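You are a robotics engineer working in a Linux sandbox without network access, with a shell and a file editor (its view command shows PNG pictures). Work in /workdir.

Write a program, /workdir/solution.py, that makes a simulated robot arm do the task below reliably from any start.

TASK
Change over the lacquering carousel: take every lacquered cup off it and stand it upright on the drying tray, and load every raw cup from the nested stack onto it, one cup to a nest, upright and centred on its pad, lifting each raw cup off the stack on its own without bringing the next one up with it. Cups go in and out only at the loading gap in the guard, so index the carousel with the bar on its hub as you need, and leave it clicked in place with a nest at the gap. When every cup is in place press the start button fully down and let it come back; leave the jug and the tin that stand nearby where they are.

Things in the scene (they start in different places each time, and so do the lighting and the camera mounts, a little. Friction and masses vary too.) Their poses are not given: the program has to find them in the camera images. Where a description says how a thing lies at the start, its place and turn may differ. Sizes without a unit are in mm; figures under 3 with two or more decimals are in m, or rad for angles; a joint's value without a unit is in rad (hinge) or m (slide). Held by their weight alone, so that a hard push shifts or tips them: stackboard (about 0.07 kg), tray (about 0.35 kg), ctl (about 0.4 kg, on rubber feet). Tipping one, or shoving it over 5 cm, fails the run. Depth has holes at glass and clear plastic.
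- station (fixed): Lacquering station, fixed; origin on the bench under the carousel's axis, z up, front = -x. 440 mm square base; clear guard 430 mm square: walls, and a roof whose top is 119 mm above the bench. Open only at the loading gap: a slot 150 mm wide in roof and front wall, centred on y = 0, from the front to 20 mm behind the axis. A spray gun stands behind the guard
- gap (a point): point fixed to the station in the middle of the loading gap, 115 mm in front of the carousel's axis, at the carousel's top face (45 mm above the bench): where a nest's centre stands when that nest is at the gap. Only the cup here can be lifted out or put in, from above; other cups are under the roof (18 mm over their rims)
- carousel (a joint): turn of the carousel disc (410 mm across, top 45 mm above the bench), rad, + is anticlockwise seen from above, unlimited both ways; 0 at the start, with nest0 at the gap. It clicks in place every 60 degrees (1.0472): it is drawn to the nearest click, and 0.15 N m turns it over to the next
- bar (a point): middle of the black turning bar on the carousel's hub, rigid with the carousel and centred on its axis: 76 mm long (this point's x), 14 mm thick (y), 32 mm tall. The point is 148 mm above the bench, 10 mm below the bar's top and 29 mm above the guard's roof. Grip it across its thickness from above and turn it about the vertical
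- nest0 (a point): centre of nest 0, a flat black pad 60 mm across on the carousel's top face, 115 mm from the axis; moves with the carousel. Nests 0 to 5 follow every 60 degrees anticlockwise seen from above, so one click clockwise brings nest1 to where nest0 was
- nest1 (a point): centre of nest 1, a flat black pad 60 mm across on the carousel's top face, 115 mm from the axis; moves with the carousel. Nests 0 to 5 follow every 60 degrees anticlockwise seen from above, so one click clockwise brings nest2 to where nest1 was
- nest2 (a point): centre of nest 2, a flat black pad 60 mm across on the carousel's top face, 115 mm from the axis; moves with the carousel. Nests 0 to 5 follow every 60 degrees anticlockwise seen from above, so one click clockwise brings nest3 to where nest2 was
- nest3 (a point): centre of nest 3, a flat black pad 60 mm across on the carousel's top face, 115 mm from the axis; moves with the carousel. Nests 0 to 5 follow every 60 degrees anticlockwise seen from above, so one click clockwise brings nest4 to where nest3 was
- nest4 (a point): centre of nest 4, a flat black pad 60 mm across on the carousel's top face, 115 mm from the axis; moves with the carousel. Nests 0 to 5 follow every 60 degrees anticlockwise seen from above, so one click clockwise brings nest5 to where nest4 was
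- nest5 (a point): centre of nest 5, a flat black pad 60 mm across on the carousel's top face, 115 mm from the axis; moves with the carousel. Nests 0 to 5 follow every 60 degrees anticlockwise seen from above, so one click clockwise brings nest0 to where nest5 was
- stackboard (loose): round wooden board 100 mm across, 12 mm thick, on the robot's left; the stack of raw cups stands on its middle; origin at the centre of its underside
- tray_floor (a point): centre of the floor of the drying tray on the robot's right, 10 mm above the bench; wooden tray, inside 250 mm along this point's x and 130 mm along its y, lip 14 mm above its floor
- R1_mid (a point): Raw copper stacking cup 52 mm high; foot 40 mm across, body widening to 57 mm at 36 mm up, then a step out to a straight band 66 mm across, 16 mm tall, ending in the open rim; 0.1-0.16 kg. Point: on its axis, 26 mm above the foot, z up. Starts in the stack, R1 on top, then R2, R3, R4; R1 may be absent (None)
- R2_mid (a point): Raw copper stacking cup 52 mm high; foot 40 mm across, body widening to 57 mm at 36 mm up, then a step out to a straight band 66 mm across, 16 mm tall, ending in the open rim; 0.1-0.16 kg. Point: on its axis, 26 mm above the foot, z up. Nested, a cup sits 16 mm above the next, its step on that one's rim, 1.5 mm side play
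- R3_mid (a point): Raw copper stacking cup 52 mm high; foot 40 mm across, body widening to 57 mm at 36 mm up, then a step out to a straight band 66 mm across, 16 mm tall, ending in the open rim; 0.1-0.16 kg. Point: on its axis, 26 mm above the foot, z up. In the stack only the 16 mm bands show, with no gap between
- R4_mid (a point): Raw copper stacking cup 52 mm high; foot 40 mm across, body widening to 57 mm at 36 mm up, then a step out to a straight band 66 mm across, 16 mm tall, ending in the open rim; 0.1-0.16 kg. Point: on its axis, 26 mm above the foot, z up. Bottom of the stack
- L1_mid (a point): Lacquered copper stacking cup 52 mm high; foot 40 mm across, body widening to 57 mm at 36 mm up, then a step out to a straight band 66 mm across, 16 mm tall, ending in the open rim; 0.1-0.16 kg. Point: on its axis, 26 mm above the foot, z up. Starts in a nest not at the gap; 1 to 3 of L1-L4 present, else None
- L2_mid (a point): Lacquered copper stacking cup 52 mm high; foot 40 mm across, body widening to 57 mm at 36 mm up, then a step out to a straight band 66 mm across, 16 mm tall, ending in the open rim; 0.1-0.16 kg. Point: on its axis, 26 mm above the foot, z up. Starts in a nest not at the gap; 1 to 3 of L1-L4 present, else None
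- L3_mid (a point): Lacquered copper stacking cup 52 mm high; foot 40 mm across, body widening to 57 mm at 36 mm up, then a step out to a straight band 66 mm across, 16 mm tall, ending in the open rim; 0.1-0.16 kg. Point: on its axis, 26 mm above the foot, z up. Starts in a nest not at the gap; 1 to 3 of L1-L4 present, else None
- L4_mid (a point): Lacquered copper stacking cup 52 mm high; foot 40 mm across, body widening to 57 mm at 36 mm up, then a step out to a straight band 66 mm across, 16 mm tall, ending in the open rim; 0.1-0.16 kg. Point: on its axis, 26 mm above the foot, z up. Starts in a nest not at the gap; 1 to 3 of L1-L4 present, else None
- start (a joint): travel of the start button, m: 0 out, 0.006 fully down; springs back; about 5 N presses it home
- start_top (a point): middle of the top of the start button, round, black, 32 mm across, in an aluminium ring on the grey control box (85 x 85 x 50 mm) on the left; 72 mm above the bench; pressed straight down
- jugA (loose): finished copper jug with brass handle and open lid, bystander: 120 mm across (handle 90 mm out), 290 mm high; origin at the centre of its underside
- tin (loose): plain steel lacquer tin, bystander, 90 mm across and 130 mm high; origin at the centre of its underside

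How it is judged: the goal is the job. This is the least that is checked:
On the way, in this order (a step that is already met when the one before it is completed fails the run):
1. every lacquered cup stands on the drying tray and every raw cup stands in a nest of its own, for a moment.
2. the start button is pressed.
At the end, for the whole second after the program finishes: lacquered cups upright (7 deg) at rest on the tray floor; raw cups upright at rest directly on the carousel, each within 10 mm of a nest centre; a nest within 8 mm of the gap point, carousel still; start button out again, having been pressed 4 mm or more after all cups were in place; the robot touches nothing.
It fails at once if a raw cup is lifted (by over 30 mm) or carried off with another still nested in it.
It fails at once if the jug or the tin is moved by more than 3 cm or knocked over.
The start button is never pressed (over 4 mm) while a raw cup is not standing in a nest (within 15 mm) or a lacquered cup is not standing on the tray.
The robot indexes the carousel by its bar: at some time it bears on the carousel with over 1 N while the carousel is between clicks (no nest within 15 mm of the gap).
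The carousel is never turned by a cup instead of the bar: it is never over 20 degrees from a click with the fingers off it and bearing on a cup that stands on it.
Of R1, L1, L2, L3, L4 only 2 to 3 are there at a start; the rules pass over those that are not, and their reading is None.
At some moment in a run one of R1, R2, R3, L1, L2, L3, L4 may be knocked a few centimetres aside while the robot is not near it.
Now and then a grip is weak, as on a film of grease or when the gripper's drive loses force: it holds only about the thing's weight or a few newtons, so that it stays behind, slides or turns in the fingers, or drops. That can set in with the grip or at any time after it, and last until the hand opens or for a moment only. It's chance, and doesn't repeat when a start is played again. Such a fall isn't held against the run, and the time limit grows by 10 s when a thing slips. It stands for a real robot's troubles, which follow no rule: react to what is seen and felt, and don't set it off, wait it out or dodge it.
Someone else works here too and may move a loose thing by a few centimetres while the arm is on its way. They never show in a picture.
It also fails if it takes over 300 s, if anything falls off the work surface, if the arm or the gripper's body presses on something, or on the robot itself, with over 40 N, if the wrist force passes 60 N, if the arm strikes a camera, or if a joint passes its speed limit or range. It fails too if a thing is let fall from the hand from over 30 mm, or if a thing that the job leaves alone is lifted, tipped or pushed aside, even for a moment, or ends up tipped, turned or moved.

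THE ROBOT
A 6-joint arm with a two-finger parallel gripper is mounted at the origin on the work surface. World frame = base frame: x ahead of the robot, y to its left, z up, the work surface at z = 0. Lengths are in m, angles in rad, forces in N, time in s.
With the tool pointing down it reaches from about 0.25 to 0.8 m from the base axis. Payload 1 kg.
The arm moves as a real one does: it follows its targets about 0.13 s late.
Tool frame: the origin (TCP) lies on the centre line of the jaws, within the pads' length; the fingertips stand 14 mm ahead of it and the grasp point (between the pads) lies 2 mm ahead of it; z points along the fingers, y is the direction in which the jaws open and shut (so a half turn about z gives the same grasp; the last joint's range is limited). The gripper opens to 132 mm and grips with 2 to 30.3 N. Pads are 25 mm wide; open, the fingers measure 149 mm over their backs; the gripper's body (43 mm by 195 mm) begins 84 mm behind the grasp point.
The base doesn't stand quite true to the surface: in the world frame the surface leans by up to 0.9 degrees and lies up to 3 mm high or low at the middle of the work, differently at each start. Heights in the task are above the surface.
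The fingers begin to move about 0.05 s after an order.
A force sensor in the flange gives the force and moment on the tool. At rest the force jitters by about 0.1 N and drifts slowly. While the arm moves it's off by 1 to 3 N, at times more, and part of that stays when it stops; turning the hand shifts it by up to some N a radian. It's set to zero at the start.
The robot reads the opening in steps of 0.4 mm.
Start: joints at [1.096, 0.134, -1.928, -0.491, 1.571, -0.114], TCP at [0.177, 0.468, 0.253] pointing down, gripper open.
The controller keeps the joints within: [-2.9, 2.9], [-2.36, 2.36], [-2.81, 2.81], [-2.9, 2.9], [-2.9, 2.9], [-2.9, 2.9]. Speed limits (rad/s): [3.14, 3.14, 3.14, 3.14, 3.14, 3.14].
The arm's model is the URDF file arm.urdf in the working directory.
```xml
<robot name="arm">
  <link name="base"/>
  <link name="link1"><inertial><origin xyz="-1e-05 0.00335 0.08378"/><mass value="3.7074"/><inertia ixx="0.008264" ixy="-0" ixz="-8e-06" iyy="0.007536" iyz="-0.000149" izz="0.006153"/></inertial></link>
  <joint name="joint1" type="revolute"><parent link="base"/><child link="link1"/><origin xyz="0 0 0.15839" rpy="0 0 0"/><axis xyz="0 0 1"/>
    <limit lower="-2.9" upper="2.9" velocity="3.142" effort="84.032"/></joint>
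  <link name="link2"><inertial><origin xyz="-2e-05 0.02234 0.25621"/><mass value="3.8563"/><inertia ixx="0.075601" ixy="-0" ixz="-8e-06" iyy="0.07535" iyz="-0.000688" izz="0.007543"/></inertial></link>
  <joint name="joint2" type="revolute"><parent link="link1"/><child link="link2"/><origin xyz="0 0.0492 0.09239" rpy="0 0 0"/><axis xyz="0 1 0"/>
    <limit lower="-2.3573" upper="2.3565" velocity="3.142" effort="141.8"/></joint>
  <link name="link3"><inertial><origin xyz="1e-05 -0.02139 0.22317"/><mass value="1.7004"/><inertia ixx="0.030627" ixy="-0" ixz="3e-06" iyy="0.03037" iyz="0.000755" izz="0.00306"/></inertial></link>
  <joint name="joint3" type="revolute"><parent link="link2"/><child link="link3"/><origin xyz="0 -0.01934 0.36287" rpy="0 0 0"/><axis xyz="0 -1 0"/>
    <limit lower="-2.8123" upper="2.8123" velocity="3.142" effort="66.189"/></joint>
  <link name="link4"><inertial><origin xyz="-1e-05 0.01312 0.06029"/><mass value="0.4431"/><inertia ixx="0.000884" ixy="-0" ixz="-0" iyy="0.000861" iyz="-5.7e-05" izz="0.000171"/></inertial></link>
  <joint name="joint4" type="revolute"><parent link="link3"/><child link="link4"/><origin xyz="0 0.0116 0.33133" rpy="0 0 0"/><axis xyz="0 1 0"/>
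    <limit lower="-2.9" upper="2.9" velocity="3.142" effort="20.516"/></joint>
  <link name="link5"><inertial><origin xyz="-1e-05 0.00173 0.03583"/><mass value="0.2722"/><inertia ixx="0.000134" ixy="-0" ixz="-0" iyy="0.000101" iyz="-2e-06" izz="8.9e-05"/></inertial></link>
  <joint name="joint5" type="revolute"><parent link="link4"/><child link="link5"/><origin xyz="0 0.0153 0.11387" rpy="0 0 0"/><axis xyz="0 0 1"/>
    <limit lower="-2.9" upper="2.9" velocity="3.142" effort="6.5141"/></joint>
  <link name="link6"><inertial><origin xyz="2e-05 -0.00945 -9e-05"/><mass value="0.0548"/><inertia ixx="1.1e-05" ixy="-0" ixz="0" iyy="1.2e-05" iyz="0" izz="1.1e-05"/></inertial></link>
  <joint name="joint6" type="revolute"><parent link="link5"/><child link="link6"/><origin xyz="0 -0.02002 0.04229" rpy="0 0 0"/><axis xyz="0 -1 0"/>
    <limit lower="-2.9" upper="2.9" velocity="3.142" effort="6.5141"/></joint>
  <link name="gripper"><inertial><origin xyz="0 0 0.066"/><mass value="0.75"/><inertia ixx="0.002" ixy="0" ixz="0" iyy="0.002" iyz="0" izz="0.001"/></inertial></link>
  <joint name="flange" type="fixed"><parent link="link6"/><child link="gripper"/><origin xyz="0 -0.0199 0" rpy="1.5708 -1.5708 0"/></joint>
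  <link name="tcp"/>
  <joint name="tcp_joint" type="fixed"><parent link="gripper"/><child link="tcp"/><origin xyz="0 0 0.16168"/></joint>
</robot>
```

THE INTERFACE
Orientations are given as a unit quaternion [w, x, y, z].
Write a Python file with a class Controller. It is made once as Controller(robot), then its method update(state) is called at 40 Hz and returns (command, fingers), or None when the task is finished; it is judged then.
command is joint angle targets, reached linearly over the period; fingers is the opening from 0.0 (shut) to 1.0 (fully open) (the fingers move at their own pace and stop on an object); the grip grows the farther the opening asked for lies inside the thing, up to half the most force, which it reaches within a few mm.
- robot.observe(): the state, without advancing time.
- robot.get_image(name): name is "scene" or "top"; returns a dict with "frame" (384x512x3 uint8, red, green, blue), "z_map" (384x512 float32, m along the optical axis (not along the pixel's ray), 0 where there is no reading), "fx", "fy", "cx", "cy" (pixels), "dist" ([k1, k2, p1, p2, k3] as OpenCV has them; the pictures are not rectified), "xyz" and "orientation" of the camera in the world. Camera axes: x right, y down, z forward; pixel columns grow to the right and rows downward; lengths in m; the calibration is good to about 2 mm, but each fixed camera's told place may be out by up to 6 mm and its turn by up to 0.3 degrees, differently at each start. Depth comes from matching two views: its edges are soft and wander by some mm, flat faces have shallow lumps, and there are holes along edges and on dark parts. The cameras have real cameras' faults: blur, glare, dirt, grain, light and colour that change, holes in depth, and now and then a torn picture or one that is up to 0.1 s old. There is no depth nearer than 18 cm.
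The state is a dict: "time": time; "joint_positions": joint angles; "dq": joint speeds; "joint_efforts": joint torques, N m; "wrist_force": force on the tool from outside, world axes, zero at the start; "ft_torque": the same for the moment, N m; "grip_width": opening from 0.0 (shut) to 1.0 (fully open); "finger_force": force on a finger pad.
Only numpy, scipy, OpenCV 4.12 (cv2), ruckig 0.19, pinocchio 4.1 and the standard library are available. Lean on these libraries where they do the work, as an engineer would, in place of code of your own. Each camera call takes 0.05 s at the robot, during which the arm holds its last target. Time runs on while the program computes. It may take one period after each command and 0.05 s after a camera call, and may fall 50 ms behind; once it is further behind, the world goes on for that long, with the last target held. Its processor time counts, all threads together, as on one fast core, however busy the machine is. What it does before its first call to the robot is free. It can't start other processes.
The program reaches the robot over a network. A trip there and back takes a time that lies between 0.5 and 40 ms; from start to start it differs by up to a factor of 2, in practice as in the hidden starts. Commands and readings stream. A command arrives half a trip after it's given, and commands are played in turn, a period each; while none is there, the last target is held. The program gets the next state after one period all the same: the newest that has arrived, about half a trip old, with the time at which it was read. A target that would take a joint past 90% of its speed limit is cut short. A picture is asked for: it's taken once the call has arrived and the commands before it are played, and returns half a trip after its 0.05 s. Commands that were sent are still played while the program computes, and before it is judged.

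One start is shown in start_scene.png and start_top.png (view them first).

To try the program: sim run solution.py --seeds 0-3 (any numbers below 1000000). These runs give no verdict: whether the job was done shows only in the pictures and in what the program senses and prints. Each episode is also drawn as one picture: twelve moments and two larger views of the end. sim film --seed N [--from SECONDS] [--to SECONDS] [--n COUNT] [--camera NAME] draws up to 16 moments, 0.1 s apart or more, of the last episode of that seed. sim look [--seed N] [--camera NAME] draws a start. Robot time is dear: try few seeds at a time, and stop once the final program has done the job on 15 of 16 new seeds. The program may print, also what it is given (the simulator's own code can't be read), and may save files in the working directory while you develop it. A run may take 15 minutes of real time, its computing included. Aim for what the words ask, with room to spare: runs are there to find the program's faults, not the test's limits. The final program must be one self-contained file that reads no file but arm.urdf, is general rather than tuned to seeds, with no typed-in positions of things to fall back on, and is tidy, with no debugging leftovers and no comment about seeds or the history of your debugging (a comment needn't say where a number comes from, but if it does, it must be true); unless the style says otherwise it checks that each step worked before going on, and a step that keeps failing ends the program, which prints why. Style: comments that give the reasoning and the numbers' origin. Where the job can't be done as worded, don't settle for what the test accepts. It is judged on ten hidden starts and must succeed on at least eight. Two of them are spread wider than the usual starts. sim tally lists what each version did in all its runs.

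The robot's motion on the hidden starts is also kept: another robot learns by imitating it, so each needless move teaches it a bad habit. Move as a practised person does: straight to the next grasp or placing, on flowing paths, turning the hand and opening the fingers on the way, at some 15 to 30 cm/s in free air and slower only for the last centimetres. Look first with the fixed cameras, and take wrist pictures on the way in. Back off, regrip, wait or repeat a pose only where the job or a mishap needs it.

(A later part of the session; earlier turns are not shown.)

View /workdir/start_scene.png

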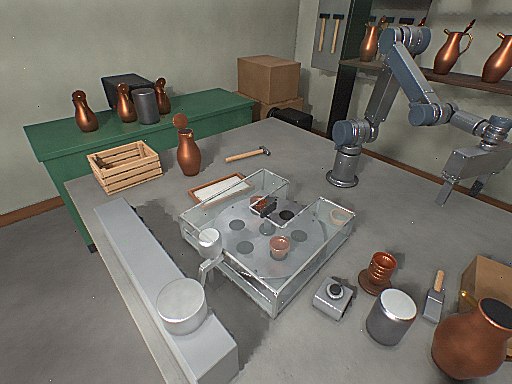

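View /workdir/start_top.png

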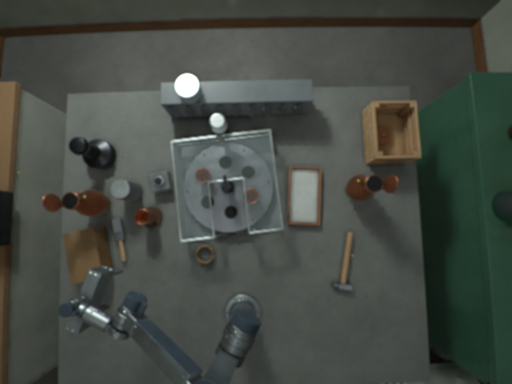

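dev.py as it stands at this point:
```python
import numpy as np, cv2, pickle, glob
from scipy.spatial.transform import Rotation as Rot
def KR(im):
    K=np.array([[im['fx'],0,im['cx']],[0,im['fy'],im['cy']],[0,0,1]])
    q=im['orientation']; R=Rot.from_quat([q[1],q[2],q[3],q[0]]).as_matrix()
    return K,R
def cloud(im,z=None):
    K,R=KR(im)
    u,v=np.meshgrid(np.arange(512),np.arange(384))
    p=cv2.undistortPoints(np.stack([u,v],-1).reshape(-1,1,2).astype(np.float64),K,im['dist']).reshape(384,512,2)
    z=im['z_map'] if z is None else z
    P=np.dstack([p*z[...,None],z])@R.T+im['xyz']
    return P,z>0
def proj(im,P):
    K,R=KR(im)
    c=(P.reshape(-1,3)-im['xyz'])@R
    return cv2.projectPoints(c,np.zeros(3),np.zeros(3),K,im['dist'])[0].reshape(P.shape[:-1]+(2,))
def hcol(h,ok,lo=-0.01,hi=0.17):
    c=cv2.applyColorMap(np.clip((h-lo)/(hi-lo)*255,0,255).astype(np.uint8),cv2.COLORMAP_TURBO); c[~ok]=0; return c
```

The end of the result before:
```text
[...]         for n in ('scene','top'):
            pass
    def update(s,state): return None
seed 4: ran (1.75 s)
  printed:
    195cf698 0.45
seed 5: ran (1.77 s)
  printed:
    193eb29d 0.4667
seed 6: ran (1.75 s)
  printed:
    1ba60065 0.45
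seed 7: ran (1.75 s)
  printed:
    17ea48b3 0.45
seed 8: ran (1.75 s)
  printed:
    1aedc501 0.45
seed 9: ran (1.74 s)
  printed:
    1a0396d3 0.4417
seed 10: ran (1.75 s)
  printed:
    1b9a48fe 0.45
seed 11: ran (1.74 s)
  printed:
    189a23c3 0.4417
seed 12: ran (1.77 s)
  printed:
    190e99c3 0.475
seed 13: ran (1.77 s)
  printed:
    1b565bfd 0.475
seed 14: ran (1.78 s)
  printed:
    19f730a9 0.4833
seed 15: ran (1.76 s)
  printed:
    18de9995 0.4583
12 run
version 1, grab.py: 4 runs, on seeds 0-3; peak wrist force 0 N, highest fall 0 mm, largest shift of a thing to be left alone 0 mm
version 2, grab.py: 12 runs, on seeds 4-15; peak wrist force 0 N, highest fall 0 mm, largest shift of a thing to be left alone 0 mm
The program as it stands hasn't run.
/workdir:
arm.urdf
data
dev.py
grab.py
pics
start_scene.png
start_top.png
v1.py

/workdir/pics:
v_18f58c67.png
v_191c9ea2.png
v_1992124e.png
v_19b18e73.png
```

```bash
cd /workdir; cat > v2.py <<'E'
from dev import *
fs=sorted(glob.glob('data/g_*.pkl'))
tiles=[]
for f in fs:
    d=pickle.load(open(f,'rb'))
    tiles.append(d['top'][0]['frame'][60:330,30:430,::-1])
    s=f[7:-4]
    for n in ('top','scene'):
        z=np.stack([i['z_map'] for i in d[n]]); 
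        ok=(z>0).all(0); zm=np.where(ok,z.mean(0),0)
        P,ok=cloud(d[n][0],zm)
        m=ok&(abs(P[...,2])<.025)&(P[...,0]>0.1)&(P[...,0]<.85)&(abs(P[...,1])<.6)
        Q=P[m]; A=np.c_[Q[:,0]-.5,Q[:,1],np.ones(len(Q))]; w=np.ones(len(Q),bool)
        for t in (.01,.006,.005,.005):
            c=np.linalg.lstsq(A[w],Q[w,2],rcond=None)[0]; r=Q[:,2]-A@c; w=abs(r)<t
        s+=' | %s tilt %5.2f %5.2f z %5.1f rms %.1f temporal %.1f'%(n,*np.degrees(c[:2]),c[2]*1e3,r[w].std()*1e3,np.median(z.std(0,ddof=1)[m])*1e3)
    print(s)
cv2.imwrite('pics/all.png',np.vstack([np.hstack(tiles[i*4:i*4+4]) for i in range(4)]))
d=pickle.load(open(fs[0],'rb')); rows=[]
for n,box in (('top',(40,240,280,384)),('scene',(272,70,512,214))):
    im=d[n][0]; P,ok=cloud(im)
    a=im['frame'][...,::-1]; b=hcol(P[...,2],ok,0.0,0.5)
    x0,y0,x1,y1=box
    rows.append(np.hstack([cv2.resize(x[y0:y1,x0:x1],None,fx=4,fy=4,interpolation=i) for x,i in ((a,cv2.INTER_CUBIC),(b,cv2.INTER_NEAREST))]))
cv2.imwrite('pics/rob.png',np.vstack(rows))
E
python3 v2.py
```

View /workdir/pics/all.png

View /workdir/pics/rob.png

```text
17ea48b3 | top tilt  0.62  0.63 z  -1.3 rms 2.2 temporal 3.8 | scene tilt  0.19  0.74 z   4.0 rms 1.5 temporal 1.9
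189a23c3 | top tilt  0.14 -0.34 z  -1.6 rms 2.3 temporal 3.8 | scene tilt  0.14 -0.33 z  -1.4 rms 1.6 temporal 2.0
18de9995 | top tilt -0.02  0.77 z  -0.8 rms 2.3 temporal 3.8 | scene tilt  0.21  0.85 z  -5.4 rms 1.6 temporal 2.0
18f58c67 | top tilt  0.82  0.03 z  -4.9 rms 2.2 temporal 3.8 | scene tilt  0.93  0.14 z  -1.1 rms 1.6 temporal 2.0
190e99c3 | top tilt  0.69 -0.22 z  -1.0 rms 2.2 temporal 3.7 | scene tilt  0.77 -0.59 z  -4.2 rms 1.6 temporal 2.1
191c9ea2 | top tilt  0.29  0.56 z   1.0 rms 2.2 temporal 3.7 | scene tilt  0.17  0.86 z  -4.2 rms 1.5 temporal 2.0
193eb29d | top tilt -0.05  0.74 z  -2.0 rms 2.3 temporal 3.8 | scene tilt -0.17  0.61 z   5.2 rms 1.6 temporal 1.9
195cf698 | top tilt -0.63 -0.18 z  -6.5 rms 2.3 temporal 3.8 | scene tilt -0.67 -0.10 z   5.7 rms 1.6 temporal 2.0
1992124e | top tilt -0.81  0.25 z  -4.7 rms 2.3 temporal 3.8 | scene tilt -0.66  0.09 z  -3.3 rms 1.6 temporal 2.0
19b18e73 | top tilt -0.04  0.59 z   1.7 rms 2.2 temporal 3.7 | scene tilt -0.28  0.67 z   6.2 rms 1.7 temporal 2.1
19f730a9 | top tilt  0.35 -0.38 z   0.7 rms 2.2 temporal 3.7 | scene tilt  0.44 -0.08 z  -2.0 rms 1.6 temporal 2.0
1a0396d3 | top tilt -0.57 -0.35 z  -0.1 rms 2.2 temporal 3.8 | scene tilt -0.51 -0.06 z  -1.0 rms 1.6 temporal 2.0
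1aedc501 | top tilt -0.35 -0.07 z   0.5 rms 2.2 temporal 3.7 | scene tilt -0.16 -0.32 z  -1.1 rms 1.6 temporal 2.0
1b565bfd | top tilt -0.31  0.24 z  -0.4 rms 2.2 temporal 3.8 | scene tilt -0.35  0.17 z  -2.9 rms 1.6 temporal 2.1
1b9a48fe | top tilt -0.64  0.53 z   1.7 rms 2.2 temporal 3.8 | scene tilt -0.43  0.41 z   0.1 rms 1.6 temporal 2.0
1ba60065 | top tilt -0.58 -0.08 z  10.8 rms 2.2 temporal 3.7 | scene tilt -0.50  0.16 z   6.4 rms 1.6 temporal 2.1
```

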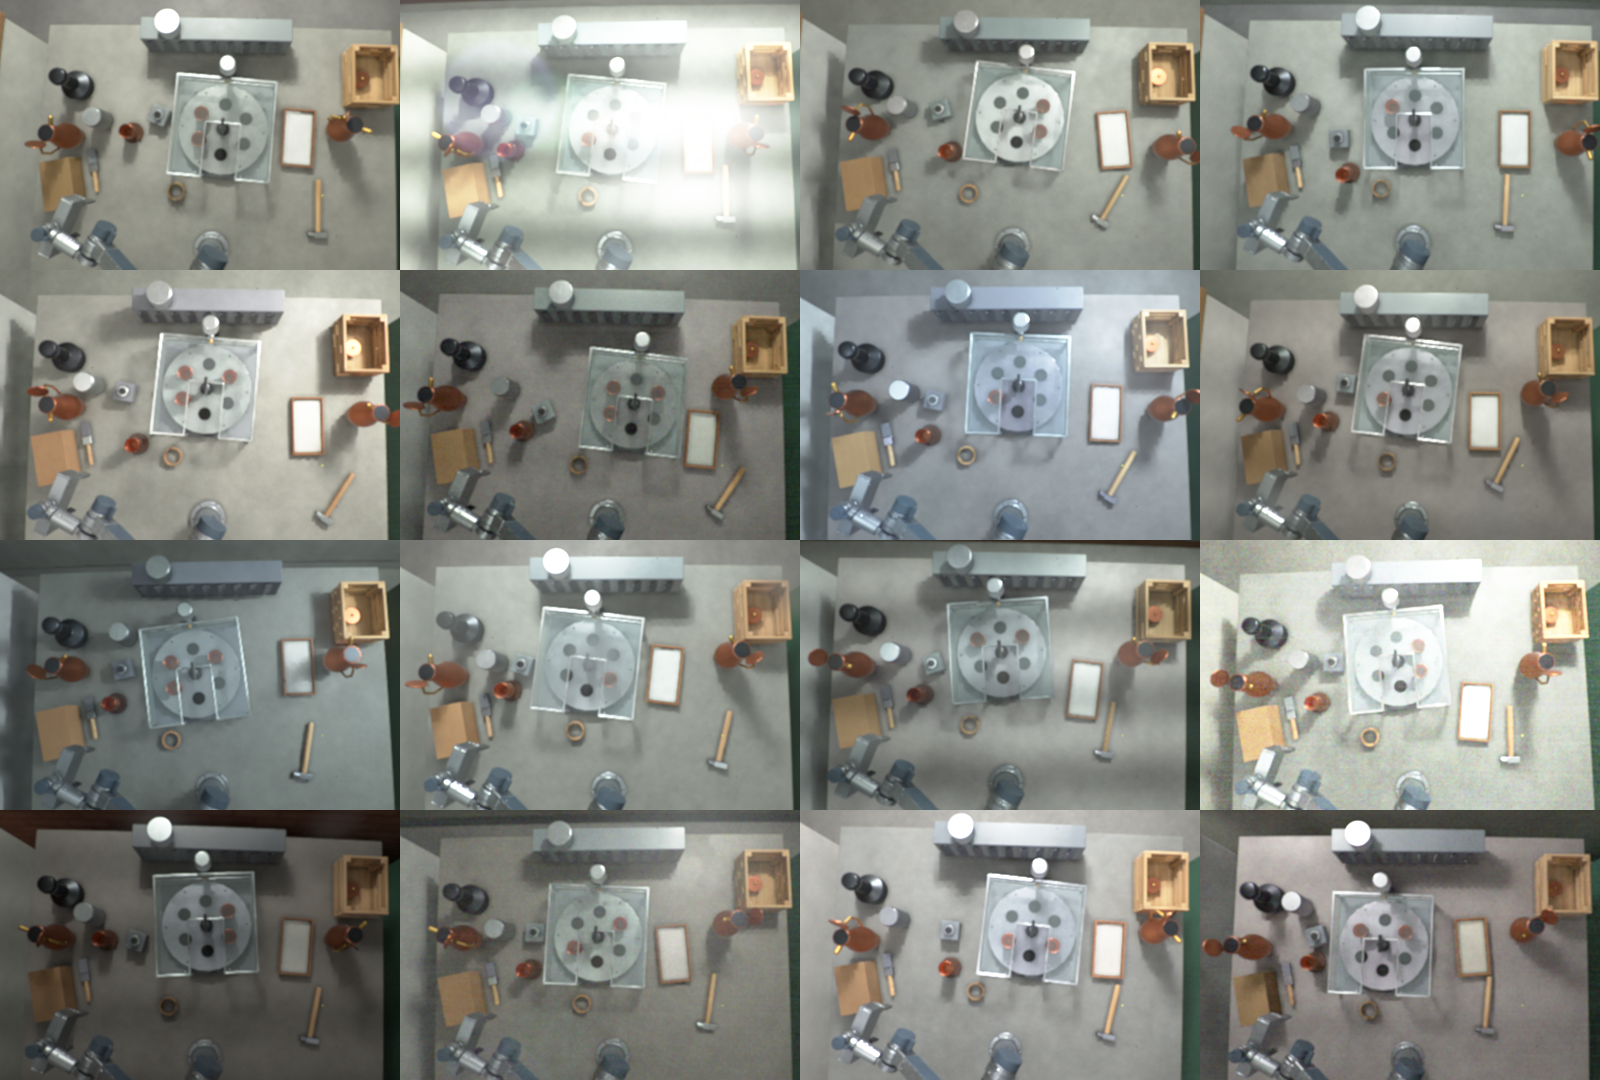

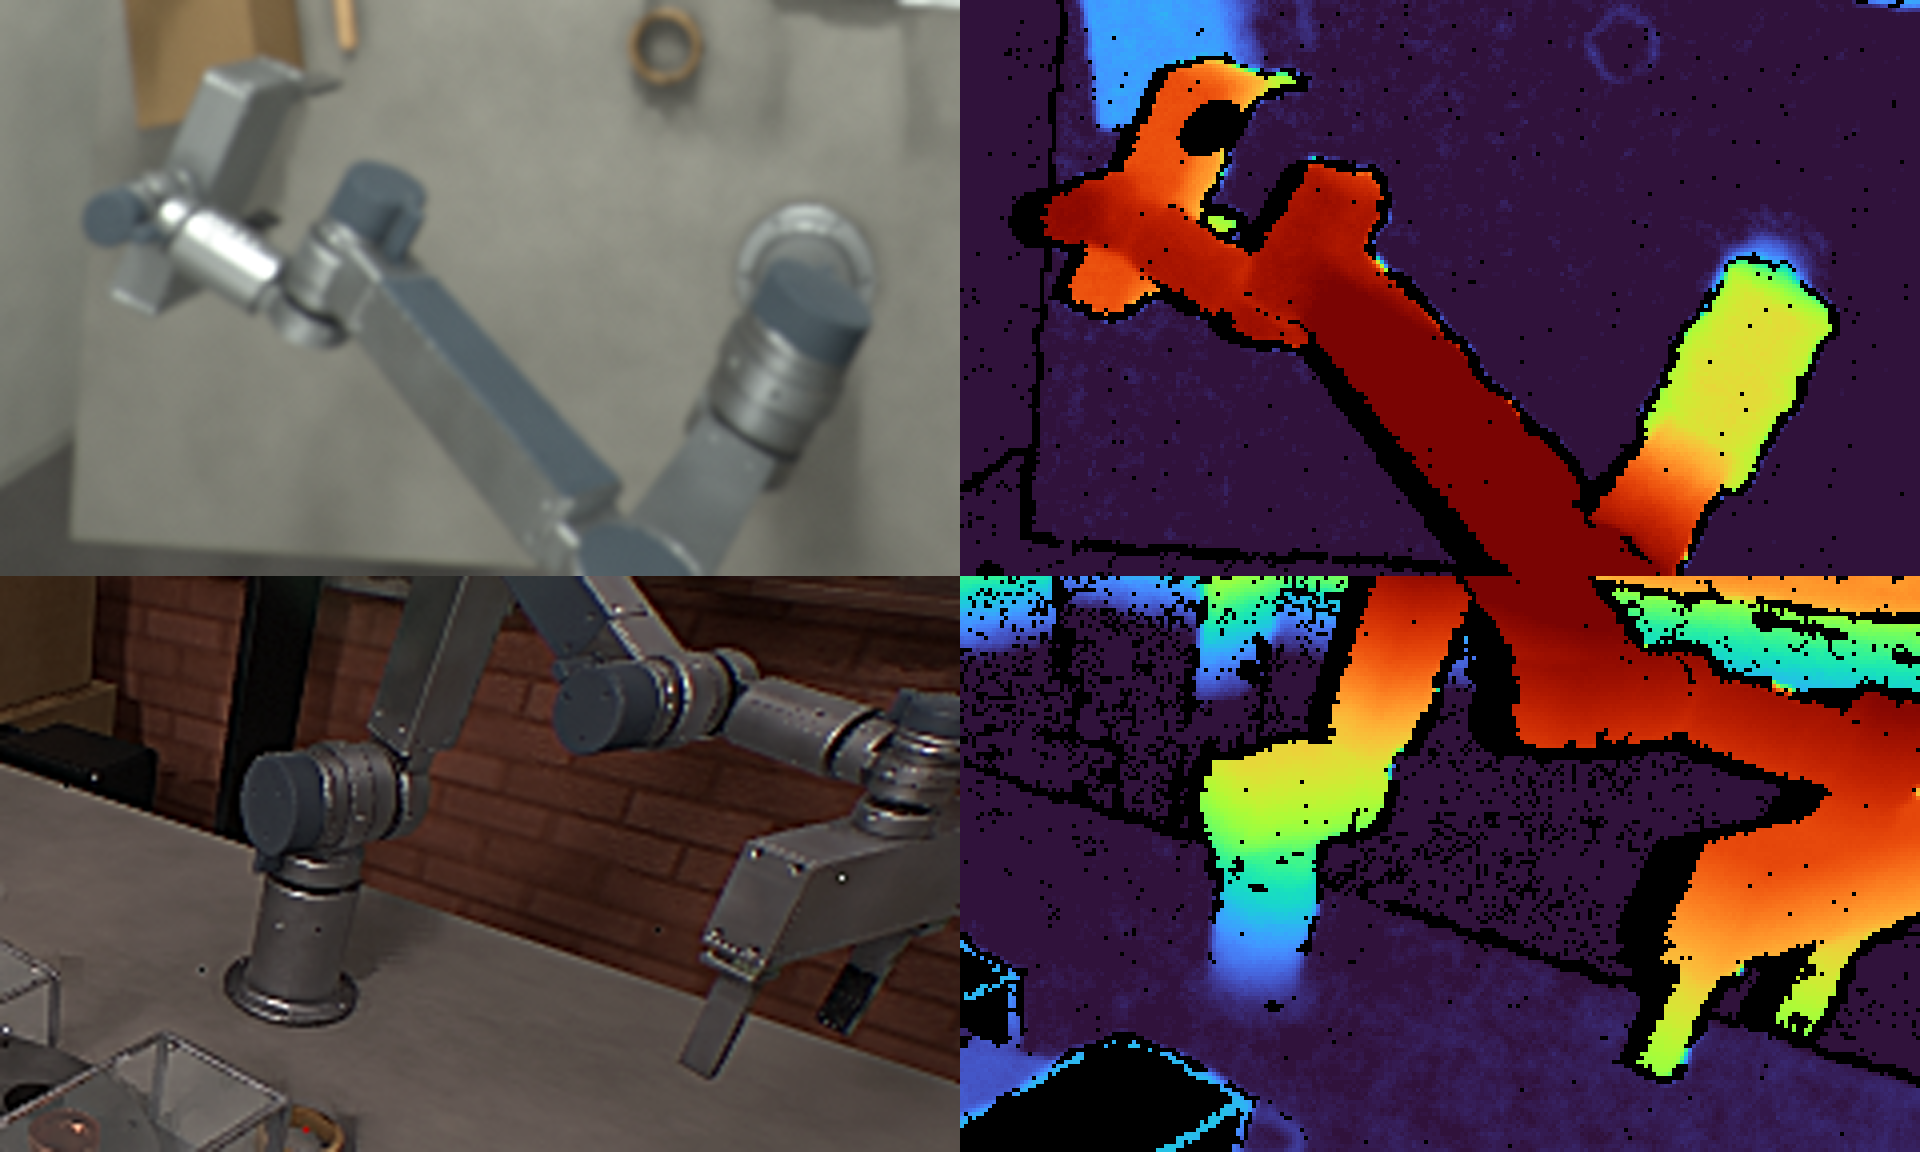

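```bash
cd /workdir; cat > explore.py <<'E'
import numpy as np, pickle, pinocchio as pin
from scipy.spatial.transform import Rotation as Rot
class Controller:
    def __init__(s, robot):
        s.m=pin.buildModelFromUrdf('arm.urdf'); s.d=s.m.createData(); s.f=s.m.getFrameId('tcp')
        s.r=robot; s.q=robot.observe()['joint_positions'].copy(); s.g=s.run(); s.log=[]; s.shots=[]
    def fk(s,q):
        pin.framesForwardKinematics(s.m,s.d,q); return s.d.oMf[s.f].copy()
    def ik(s,p):
        R=Rot.from_euler('ZXY',[p[3],np.pi,p[4]]).as_matrix(); q=s.q.copy()
        for i in range(6):
            T=s.fk(q); e=np.r_[p[:3]-T.translation,pin.log3(R@T.rotation.T)]
            q+=np.linalg.solve(pin.computeFrameJacobian(s.m,s.d,q,s.f,pin.LOCAL_WORLD_ALIGNED),e)
        return q
    def shot(s):
        s.shots.append({'state':s.r.observe(),'top':[s.r.get_image('top') for i in range(2)],'scene':[s.r.get_image('scene') for i in range(2)]})
    def run(s):
        T=s.fk(s.q); y=np.arctan2(T.rotation[1,0],T.rotation[0,0]); print(T,y)
        p=np.r_[T.translation,y,0,1]; s.shot()
        for t in ([.38,.28,.19,y-.8,0,.7],[.38,.28,.2,y-1.8,0,.5],[.42,0,.22,y-1.0,0,.7],[.53,0,.22,y-2.5,0,.3],[.45,-.3,.15,y-2.5,0,0],[.33,.15,.2,y,0,1]):
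            t=np.array(t); n=int(40*max(1.0,np.linalg.norm(t[:3]-p[:3])/.17,abs(t[3]-p[3])/1.1))
            for i in range(1,n+25):
                u=min(1,i/n); u=u**3*(10-15*u+6*u*u); x=p+(t-p)*u
                s.q=s.ik(x); yield s.q.copy(),x[5]
            p=t; s.shot()
        tag='%08x'%(int(abs(s.shots[0]['top'][0]['xyz'][0])*1e9)%2**32)
        pickle.dump((s.shots,s.log),open('data/e_%s.pkl'%tag,'wb'))
    def update(s,st):
        c=next(s.g,None)
        if c: s.log.append((st,c))
        return c
E
sim run explore.py --seeds 16-18; ls . pics data
```

```text
seed 16: ran (16.83 s)
  peaks (forces smoothed over 0.04 s; joint_speed as a share of its limit): {'wrist_N': 0.62, 'joint_speed': 0.66}; upsets: ['tray was moved 20 mm at 10.7 s']
  printed:
      R =
        0.353022     0.935615 -0.000632524
        0.935614    -0.353023  -0.00121172
       -0.001357 -0.000164035    -0.999999
      p =  0.17643 0.467622 0.252045
     1.2099966311405823
seed 17: ran (16.79 s)
  peaks (forces smoothed over 0.04 s; joint_speed as a share of its limit): {'wrist_N': 0.63, 'joint_speed': 0.66}
  printed:
      R =
        0.353027     0.935612  -0.00109427
         0.93561    -0.353029  -0.00211017
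     -0.00236061 -0.000278868    -0.999997
      p = 0.176268 0.467303 0.251593
     1.209990503600494
seed 18: ran (16.8 s, 0.05 s of it while the program computed)
  peaks (forces smoothed over 0.04 s; joint_speed as a share of its limit): {'wrist_N': 0.63, 'joint_speed': 0.66}; upsets: ['R3 knocked at 8.6 s']
  printed:
      R =
        0.353027     0.935613   -0.0010888
         0.93561    -0.353029  -0.00211616
     -0.00236428 -0.000271629    -0.999997
      p = 0.176271 0.467301 0.251591
     1.2099908664205647
seed 16 drawn, picture: /workdir/pics/film_19_16.png
seed 17 drawn, picture: /workdir/pics/film_19_17.png
seed 18 drawn, picture: /workdir/pics/film_19_18.png
3 run
.:
arm.urdf
data
dev.py
explore.py
grab.py
pics
start_scene.png
start_top.png
v1.py
v2.py

data:
e_18ea7391.pkl
e_19748698.pkl
e_1aa5b4af.pkl
g_17ea48b3.pkl
g_189a23c3.pkl
g_18de9995.pkl
g_18f58c67.pkl
g_190e99c3.pkl
g_191c9ea2.pkl
g_193eb29d.pkl
g_195cf698.pkl
g_1992124e.pkl
g_19b18e73.pkl
g_19f730a9.pkl
g_1a0396d3.pkl
g_1aedc501.pkl
g_1b565bfd.pkl
g_1b9a48fe.pkl
g_1ba60065.pkl

pics:
all.png
film_19_16.png
film_19_17.png
film_19_18.png
rob.png
v_18f58c67.png
v_191c9ea2.png
v_1992124e.png
v_19b18e73.png
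```

View /workdir/pics/film_19_18.png

```bash
cd /workdir; cat > v3.py <<'E'
from dev import *
import pinocchio as pin
np.set_printoptions(precision=2,suppress=True,linewidth=200)
m=pin.buildModelFromUrdf('arm.urdf'); D=m.createData(); F=m.getFrameId('tcp')
def fk(q,f=F):
    pin.framesForwardKinematics(m,D,q); return D.oMf[f].copy()
if __name__=='__main__':
  for f in sorted(glob.glob('data/e_*.pkl')):
    shots,log=pickle.load(open(f,'rb'))
    for s in shots[1:]:
        t=s['state']['time']; st,c=min(log,key=lambda l:abs(l[0]['time']-t+.03))
        print(t,(fk(st['joint_positions']).translation-fk(c[0]).translation)*1e3,(st['joint_positions']-c[0])*1e3,st['wrist_force'],st['ft_torque'],st['grip_width'])
  for st,c in log[:150:3]: print('%.3f'%st['time'],fk(c[0]).translation*1e3,fk(st['joint_positions']).translation*1e3,st['wrist_force'],'%.3f %.3f'%(st['grip_width'],c[1]))
  tiles=[]
  for s in shots[1:]:
    row=[]
    for n in ('scene','top'):
        im=s[n][0]; c=proj(im,fk(s['state']['joint_positions']).translation+[0,0,.06]).astype(int); P,ok=cloud(im)
        for x in (im['frame'][...,::-1],hcol(P[...,2],ok,0,.4)):
            x=cv2.copyMakeBorder(x,70,70,70,70,0); row.append(cv2.resize(x[c[1]+15:c[1]+125,c[0]:c[0]+140],None,fx=3,fy=3,interpolation=cv2.INTER_CUBIC))
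    tiles.append(np.hstack(row))
  cv2.imwrite('pics/rob.png',np.vstack(tiles))
E
python3 v3.py
```

View /workdir/pics/rob.png

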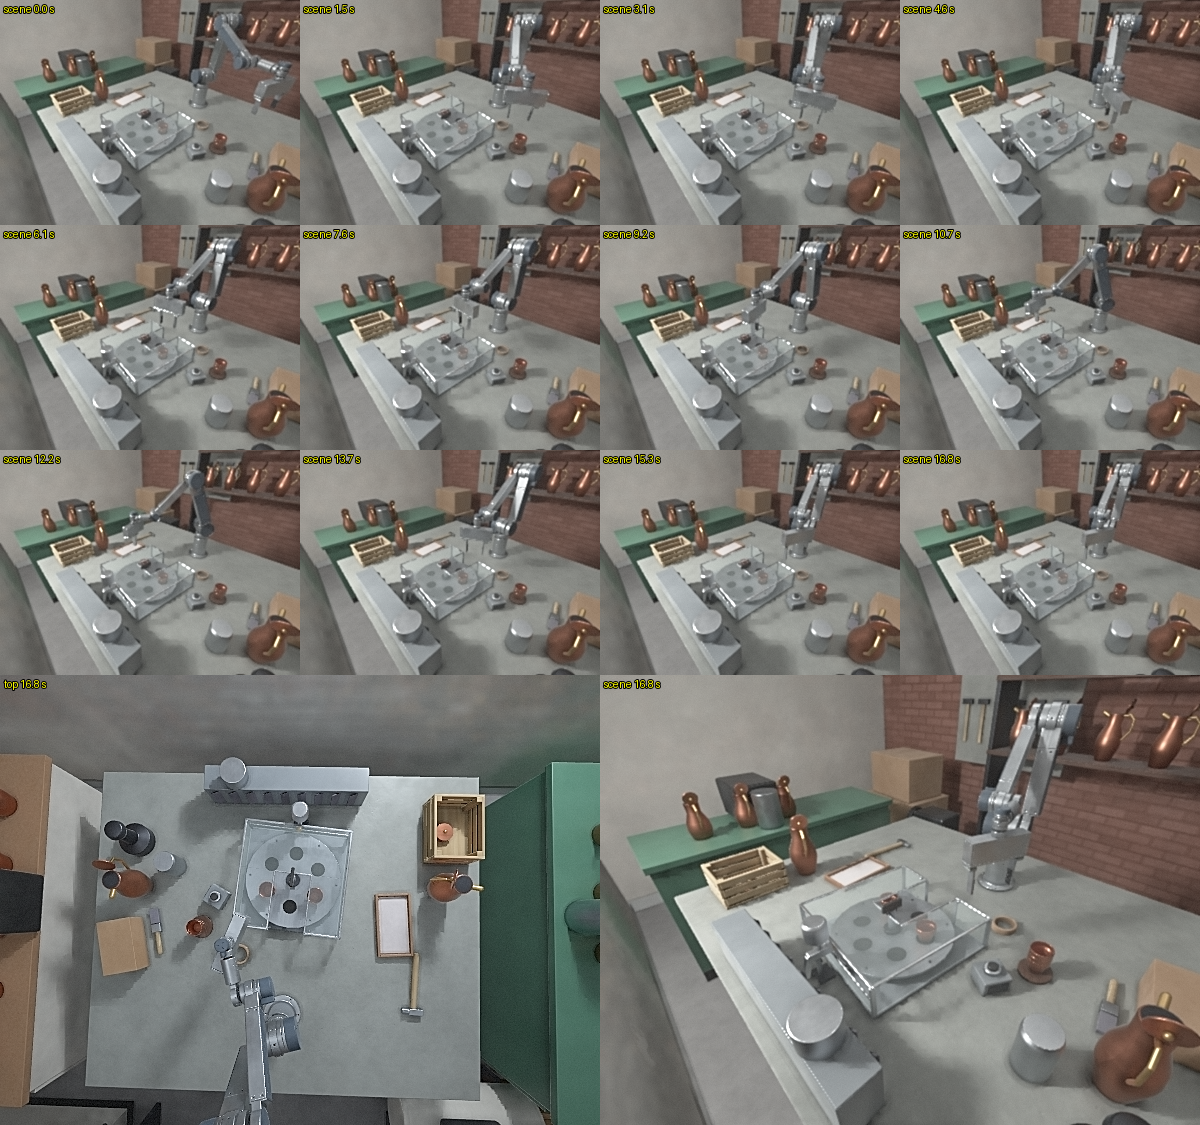

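```text
2.475 [-0.29  0.23 -0.02] [ 0.74 -0.17 -0.25  0.    0.01 -0.  ] [ 0.58  1.04 -0.13] [-0.   -0.   -0.04] 0.7000606980273141
4.3083 [ 0.06 -0.04 -0.17] [-0.13  0.43 -0.07 -0.39  0.01  0.04] [ 2.4   0.15 -0.46] [ 0.   -0.01 -0.09] 0.49875569044006074
6.7833 [-0.03  0.09  0.1 ] [ 0.21 -0.36 -0.1   0.01  0.01  0.04] [1.54 0.78 0.49] [ 0.01 -0.02 -0.06] 0.7000606980273141
8.9583 [-0.14 -0.07 -0.28] [-0.17  0.23 -0.36 -0.    0.01 -0.1 ] [ 3.22 -0.95  0.  ] [-0.   -0.   -0.12] 0.3004552352048558
11.6417 [0.04 0.13 0.02] [ 0.23 -0.13 -0.12  0.02  0.01 -0.03] [ 3.13 -0.55  0.  ] [-0.   -0.02 -0.1 ] 0.003004552352048558
15.225 [ 0.05 -0.04  0.14] [-0.16 -0.41 -0.1  -0.23  0.01 -0.06] [-0.39 -0.55  0.07] [-0.01  0.01  0.01] 1.0005159332321698
2.4833 [-0.29  0.23 -0.02] [ 0.73 -0.18 -0.26  0.02  0.01  0.  ] [-2.15  0.47  0.11] [ 0.01  0.07 -0.06] 0.7000606980273141
4.325 [ 0.06 -0.04 -0.16] [-0.13  0.42 -0.06 -0.38  0.01  0.04] [-2.85  2.81 -0.51] [ 0.12  0.1  -0.08] 0.49875569044006074
6.8167 [-0.03  0.09  0.1 ] [ 0.21 -0.36 -0.1   0.01  0.    0.04] [-2.01  1.2  -0.08] [ 0.05  0.11 -0.06] 0.7000606980273141
9.0083 [-0.14 -0.08 -0.27] [-0.17  0.23 -0.36 -0.01  0.01 -0.09] [-1.56  3.89 -0.06] [ 0.17  0.08 -0.08] 0.3004552352048558
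11.7 [0.04 0.13 0.02] [ 0.23 -0.13 -0.12  0.02  0.   -0.03] [-1.45  4.39 -0.25] [ 0.19  0.07 -0.09] 0.003004552352048558
15.2917 [ 0.05 -0.04  0.14] [-0.16 -0.41 -0.1  -0.23  0.   -0.05] [ 0.1  -0.13  0.01] [-0.01 -0.01  0.01] 1.0005159332321698
2.4833 [-0.29  0.23 -0.02] [ 0.73 -0.18 -0.25  0.    0.01  0.  ] [ 0.76 -0.06  0.28] [-0.    0.04  0.03] 0.7000606980273141
4.3167 [ 0.06 -0.03 -0.16] [-0.14  0.42 -0.06 -0.39  0.01  0.04] [ 2.   -1.4  -0.29] [0.06 0.08 0.09] 0.49875569044006074
6.8 [-0.03  0.09  0.1 ] [ 0.21 -0.36 -0.1   0.01  0.01  0.04] [ 1.32 -0.35  0.2 ] [0.01 0.06 0.04] 0.7000606980273141
8.9833 [-0.14 -0.07 -0.28] [-0.17  0.23 -0.36 -0.    0.01 -0.1 ] [ 1.3  -2.28 -0.1 ] [0.1  0.06 0.08] 0.3004552352048558
11.675 [0.04 0.14 0.02] [ 0.25 -0.13 -0.12  0.02  0.01 -0.03] [ 1.4  -2.33  0.34] [0.07 0.07 0.08] 0.003004552352048558
15.2583 [ 0.05 -0.04  0.14] [-0.16 -0.42 -0.1  -0.22  0.01 -0.05] [0.36 0.41 0.06] [-0.    0.02  0.01] 1.0005159332321698
0.000 [176.28 467.3  251.59] [176.27 467.3  251.59] [0. 0. 0.] 1.001 1.000
0.308 [176.68 466.92 251.47] [176.27 467.3  251.6 ] [ 0.27 -0.18 -0.21] 1.001 0.999
0.383 [178.33 465.41 250.97] [176.31 467.39 251.66] [-0.04 -0.32 -0.34] 1.001 0.997
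0.458 [181.84 462.18 249.91] [176.42 467.52 251.79] [-0.11  0.08  0.17] 0.998 0.992
0.533 [187.6  456.89 248.17] [177.53 466.08 251.19] [-0.11  0.78  0.4 ] 0.995 0.983
0.608 [195.76 449.38 245.7 ] [180.98 462.71 249.99] [-0.19  0.48  0.01] 0.988 0.971
0.683 [206.3  439.69 242.51] [186.96 457.26 248.2 ] [0.51 0.62 0.13] 0.976 0.956
0.758 [219.03 427.99 238.67] [195.38 449.62 245.72] [0.66 0.33 0.09] 0.964 0.937
0.833 [233.61 414.58 234.26] [205.98 439.97 242.58] [0.09 0.09 0.66] 0.946 0.916
0.908 [249.63 399.85 229.41] [218.58 428.47 238.84] [ 0.2   0.57 -0.02] 0.928 0.892
0.983 [266.59 384.27 224.29] [232.99 415.26 234.53] [ 0.32 -0.25 -0.05] 0.904 0.867
1.058 [283.92 368.33 219.05] [248.84 400.7  229.75] [-0.11  0.56  0.44] 0.880 0.841
1.133 [301.06 352.57 213.87] [265.63 385.24 224.69] [-0.24  0.2   0.82] 0.856 0.816
1.208 [317.45 337.51 208.91] [282.83 369.36 220.45] [ 1.2  -0.46 -0.23] 0.829 0.792
1.283 [332.57 323.61 204.34] [300.06 353.79 217.06] [ 0.86 -1.69  0.68] 0.805 0.770
1.358 [345.95 311.3  200.29] [316.51 338.75 212.7 ] [ 0.11 -0.35  1.04] 0.784 0.750
1.433 [357.25 300.92 196.88] [331.63 324.71 208.04] [-0.3  -0.23  0.39] 0.760 0.733
1.508 [366.22 292.67 194.17] [345.06 312.2  203.84] [ 1.03 -0.46 -0.31] 0.742 0.720
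1.583 [372.77 286.65 192.19] [356.45 301.58 200.28] [ 1.48 -0.44 -0.03] 0.727 0.711
1.658 [377.   282.76 190.91] [365.21 292.86 197.04] [ 1.7  -0.5   0.15] 0.715 0.704
1.733 [379.21 280.72 190.24] [371.38 286.34 194.14] [1.45 0.24 0.34] 0.709 0.701
1.808 [379.95 280.05 190.02] [375.12 282.1  191.49] [1.37 0.28 0.08] 0.703 0.700
1.883 [380. 280. 190.] [377.12 279.95 189.78] [ 1.49 -0.82  0.28] 0.700 0.700
1.958 [380. 280. 190.] [378.39 279.57 189.55] [ 1.15 -0.38  0.26] 0.700 0.700
2.033 [380. 280. 190.] [379.04 279.85 189.86] [ 0.71 -0.35  0.26] 0.700 0.700
2.108 [380. 280. 190.] [379.35 280.03 190.03] [0.88 0.11 0.33] 0.700 0.700
2.183 [380. 280. 190.] [379.48 280.1  190.04] [ 0.75 -0.15  0.36] 0.700 0.700
2.258 [380. 280. 190.] [379.56 280.15 190.  ] [0.96 0.07 0.11] 0.700 0.700
2.333 [380. 280. 190.] [379.63 280.19 189.98] [0.75 0.26 0.19] 0.700 0.700
2.408 [380. 280. 190.] [379.69 280.22 189.98] [ 0.47 -0.11  0.2 ] 0.700 0.700
2.483 [380. 280. 190.] [379.72 280.24 189.98] [0.78 0.12 0.29] 0.700 0.700
2.792 [380.   280.   190.09] [380.02 279.94 189.99] [ 0.97 -0.05  0.4 ] 0.700 0.698
2.867 [380.   280.   190.41] [380.03 279.95 190.  ] [0.95 0.15 0.28] 0.700 0.692
2.942 [380.   280.   191.04] [380.08 279.98 190.06] [ 1.1   0.12 -0.06] 0.694 0.679
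3.017 [380.   280.   191.98] [380.24 280.07 190.23] [ 1.38 -0.13 -0.19] 0.685 0.660
3.092 [380.   280.   193.17] [380.54 280.23 190.57] [ 1.14  0.7  -0.11] 0.670 0.637
3.167 [380.   280.   194.53] [380.49 280.2  190.63] [1.28 0.63 0.28] 0.649 0.609
3.242 [380.   280.   195.93] [380.34 280.12 190.71] [ 1.35 -0.82 -0.13] 0.625 0.581
3.317 [380.   280.   197.25] [380.28 280.09 191.6 ] [ 1.53 -0.82  0.1 ] 0.598 0.555
3.392 [380.   280.   198.37] [380.34 280.12 193.01] [ 1.32 -1.4   0.22] 0.571 0.533
3.467 [380.   280.   199.21] [380.4  280.15 194.41] [ 1.42 -0.9  -0.99] 0.547 0.516
3.542 [380.   280.   199.73] [380.43 280.17 195.58] [ 1.97 -0.87 -0.4 ] 0.526 0.505
3.617 [380.   280.   199.96] [380.45 280.19 196.46] [ 2.2  -0.49  0.47] 0.511 0.501
3.692 [380. 280. 200.] [380.46 280.19 197.02] [ 2.02 -1.03 -0.19] 0.505 0.500
3.767 [380. 280. 200.] [380.44 280.18 197.28] [ 2.11 -0.73 -0.04] 0.502 0.500
3.842 [380. 280. 200.] [380.25 280.07 197.53] [ 2.63 -1.33 -0.17] 0.499 0.500
3.917 [380. 280. 200.] [380.18 280.03 198.2 ] [ 2.25 -1.66 -0.27] 0.499 0.500
3.992 [380. 280. 200.] [380.15 280.02 198.86] [ 1.93 -1.51 -0.11] 0.499 0.500
4.067 [380. 280. 200.] [380.12 280.   199.31] [ 2.08 -1.48 -0.17] 0.499 0.500
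4.142 [380. 280. 200.] [380.1  279.99 199.59] [ 1.95 -1.65 -0.46] 0.499 0.500
```

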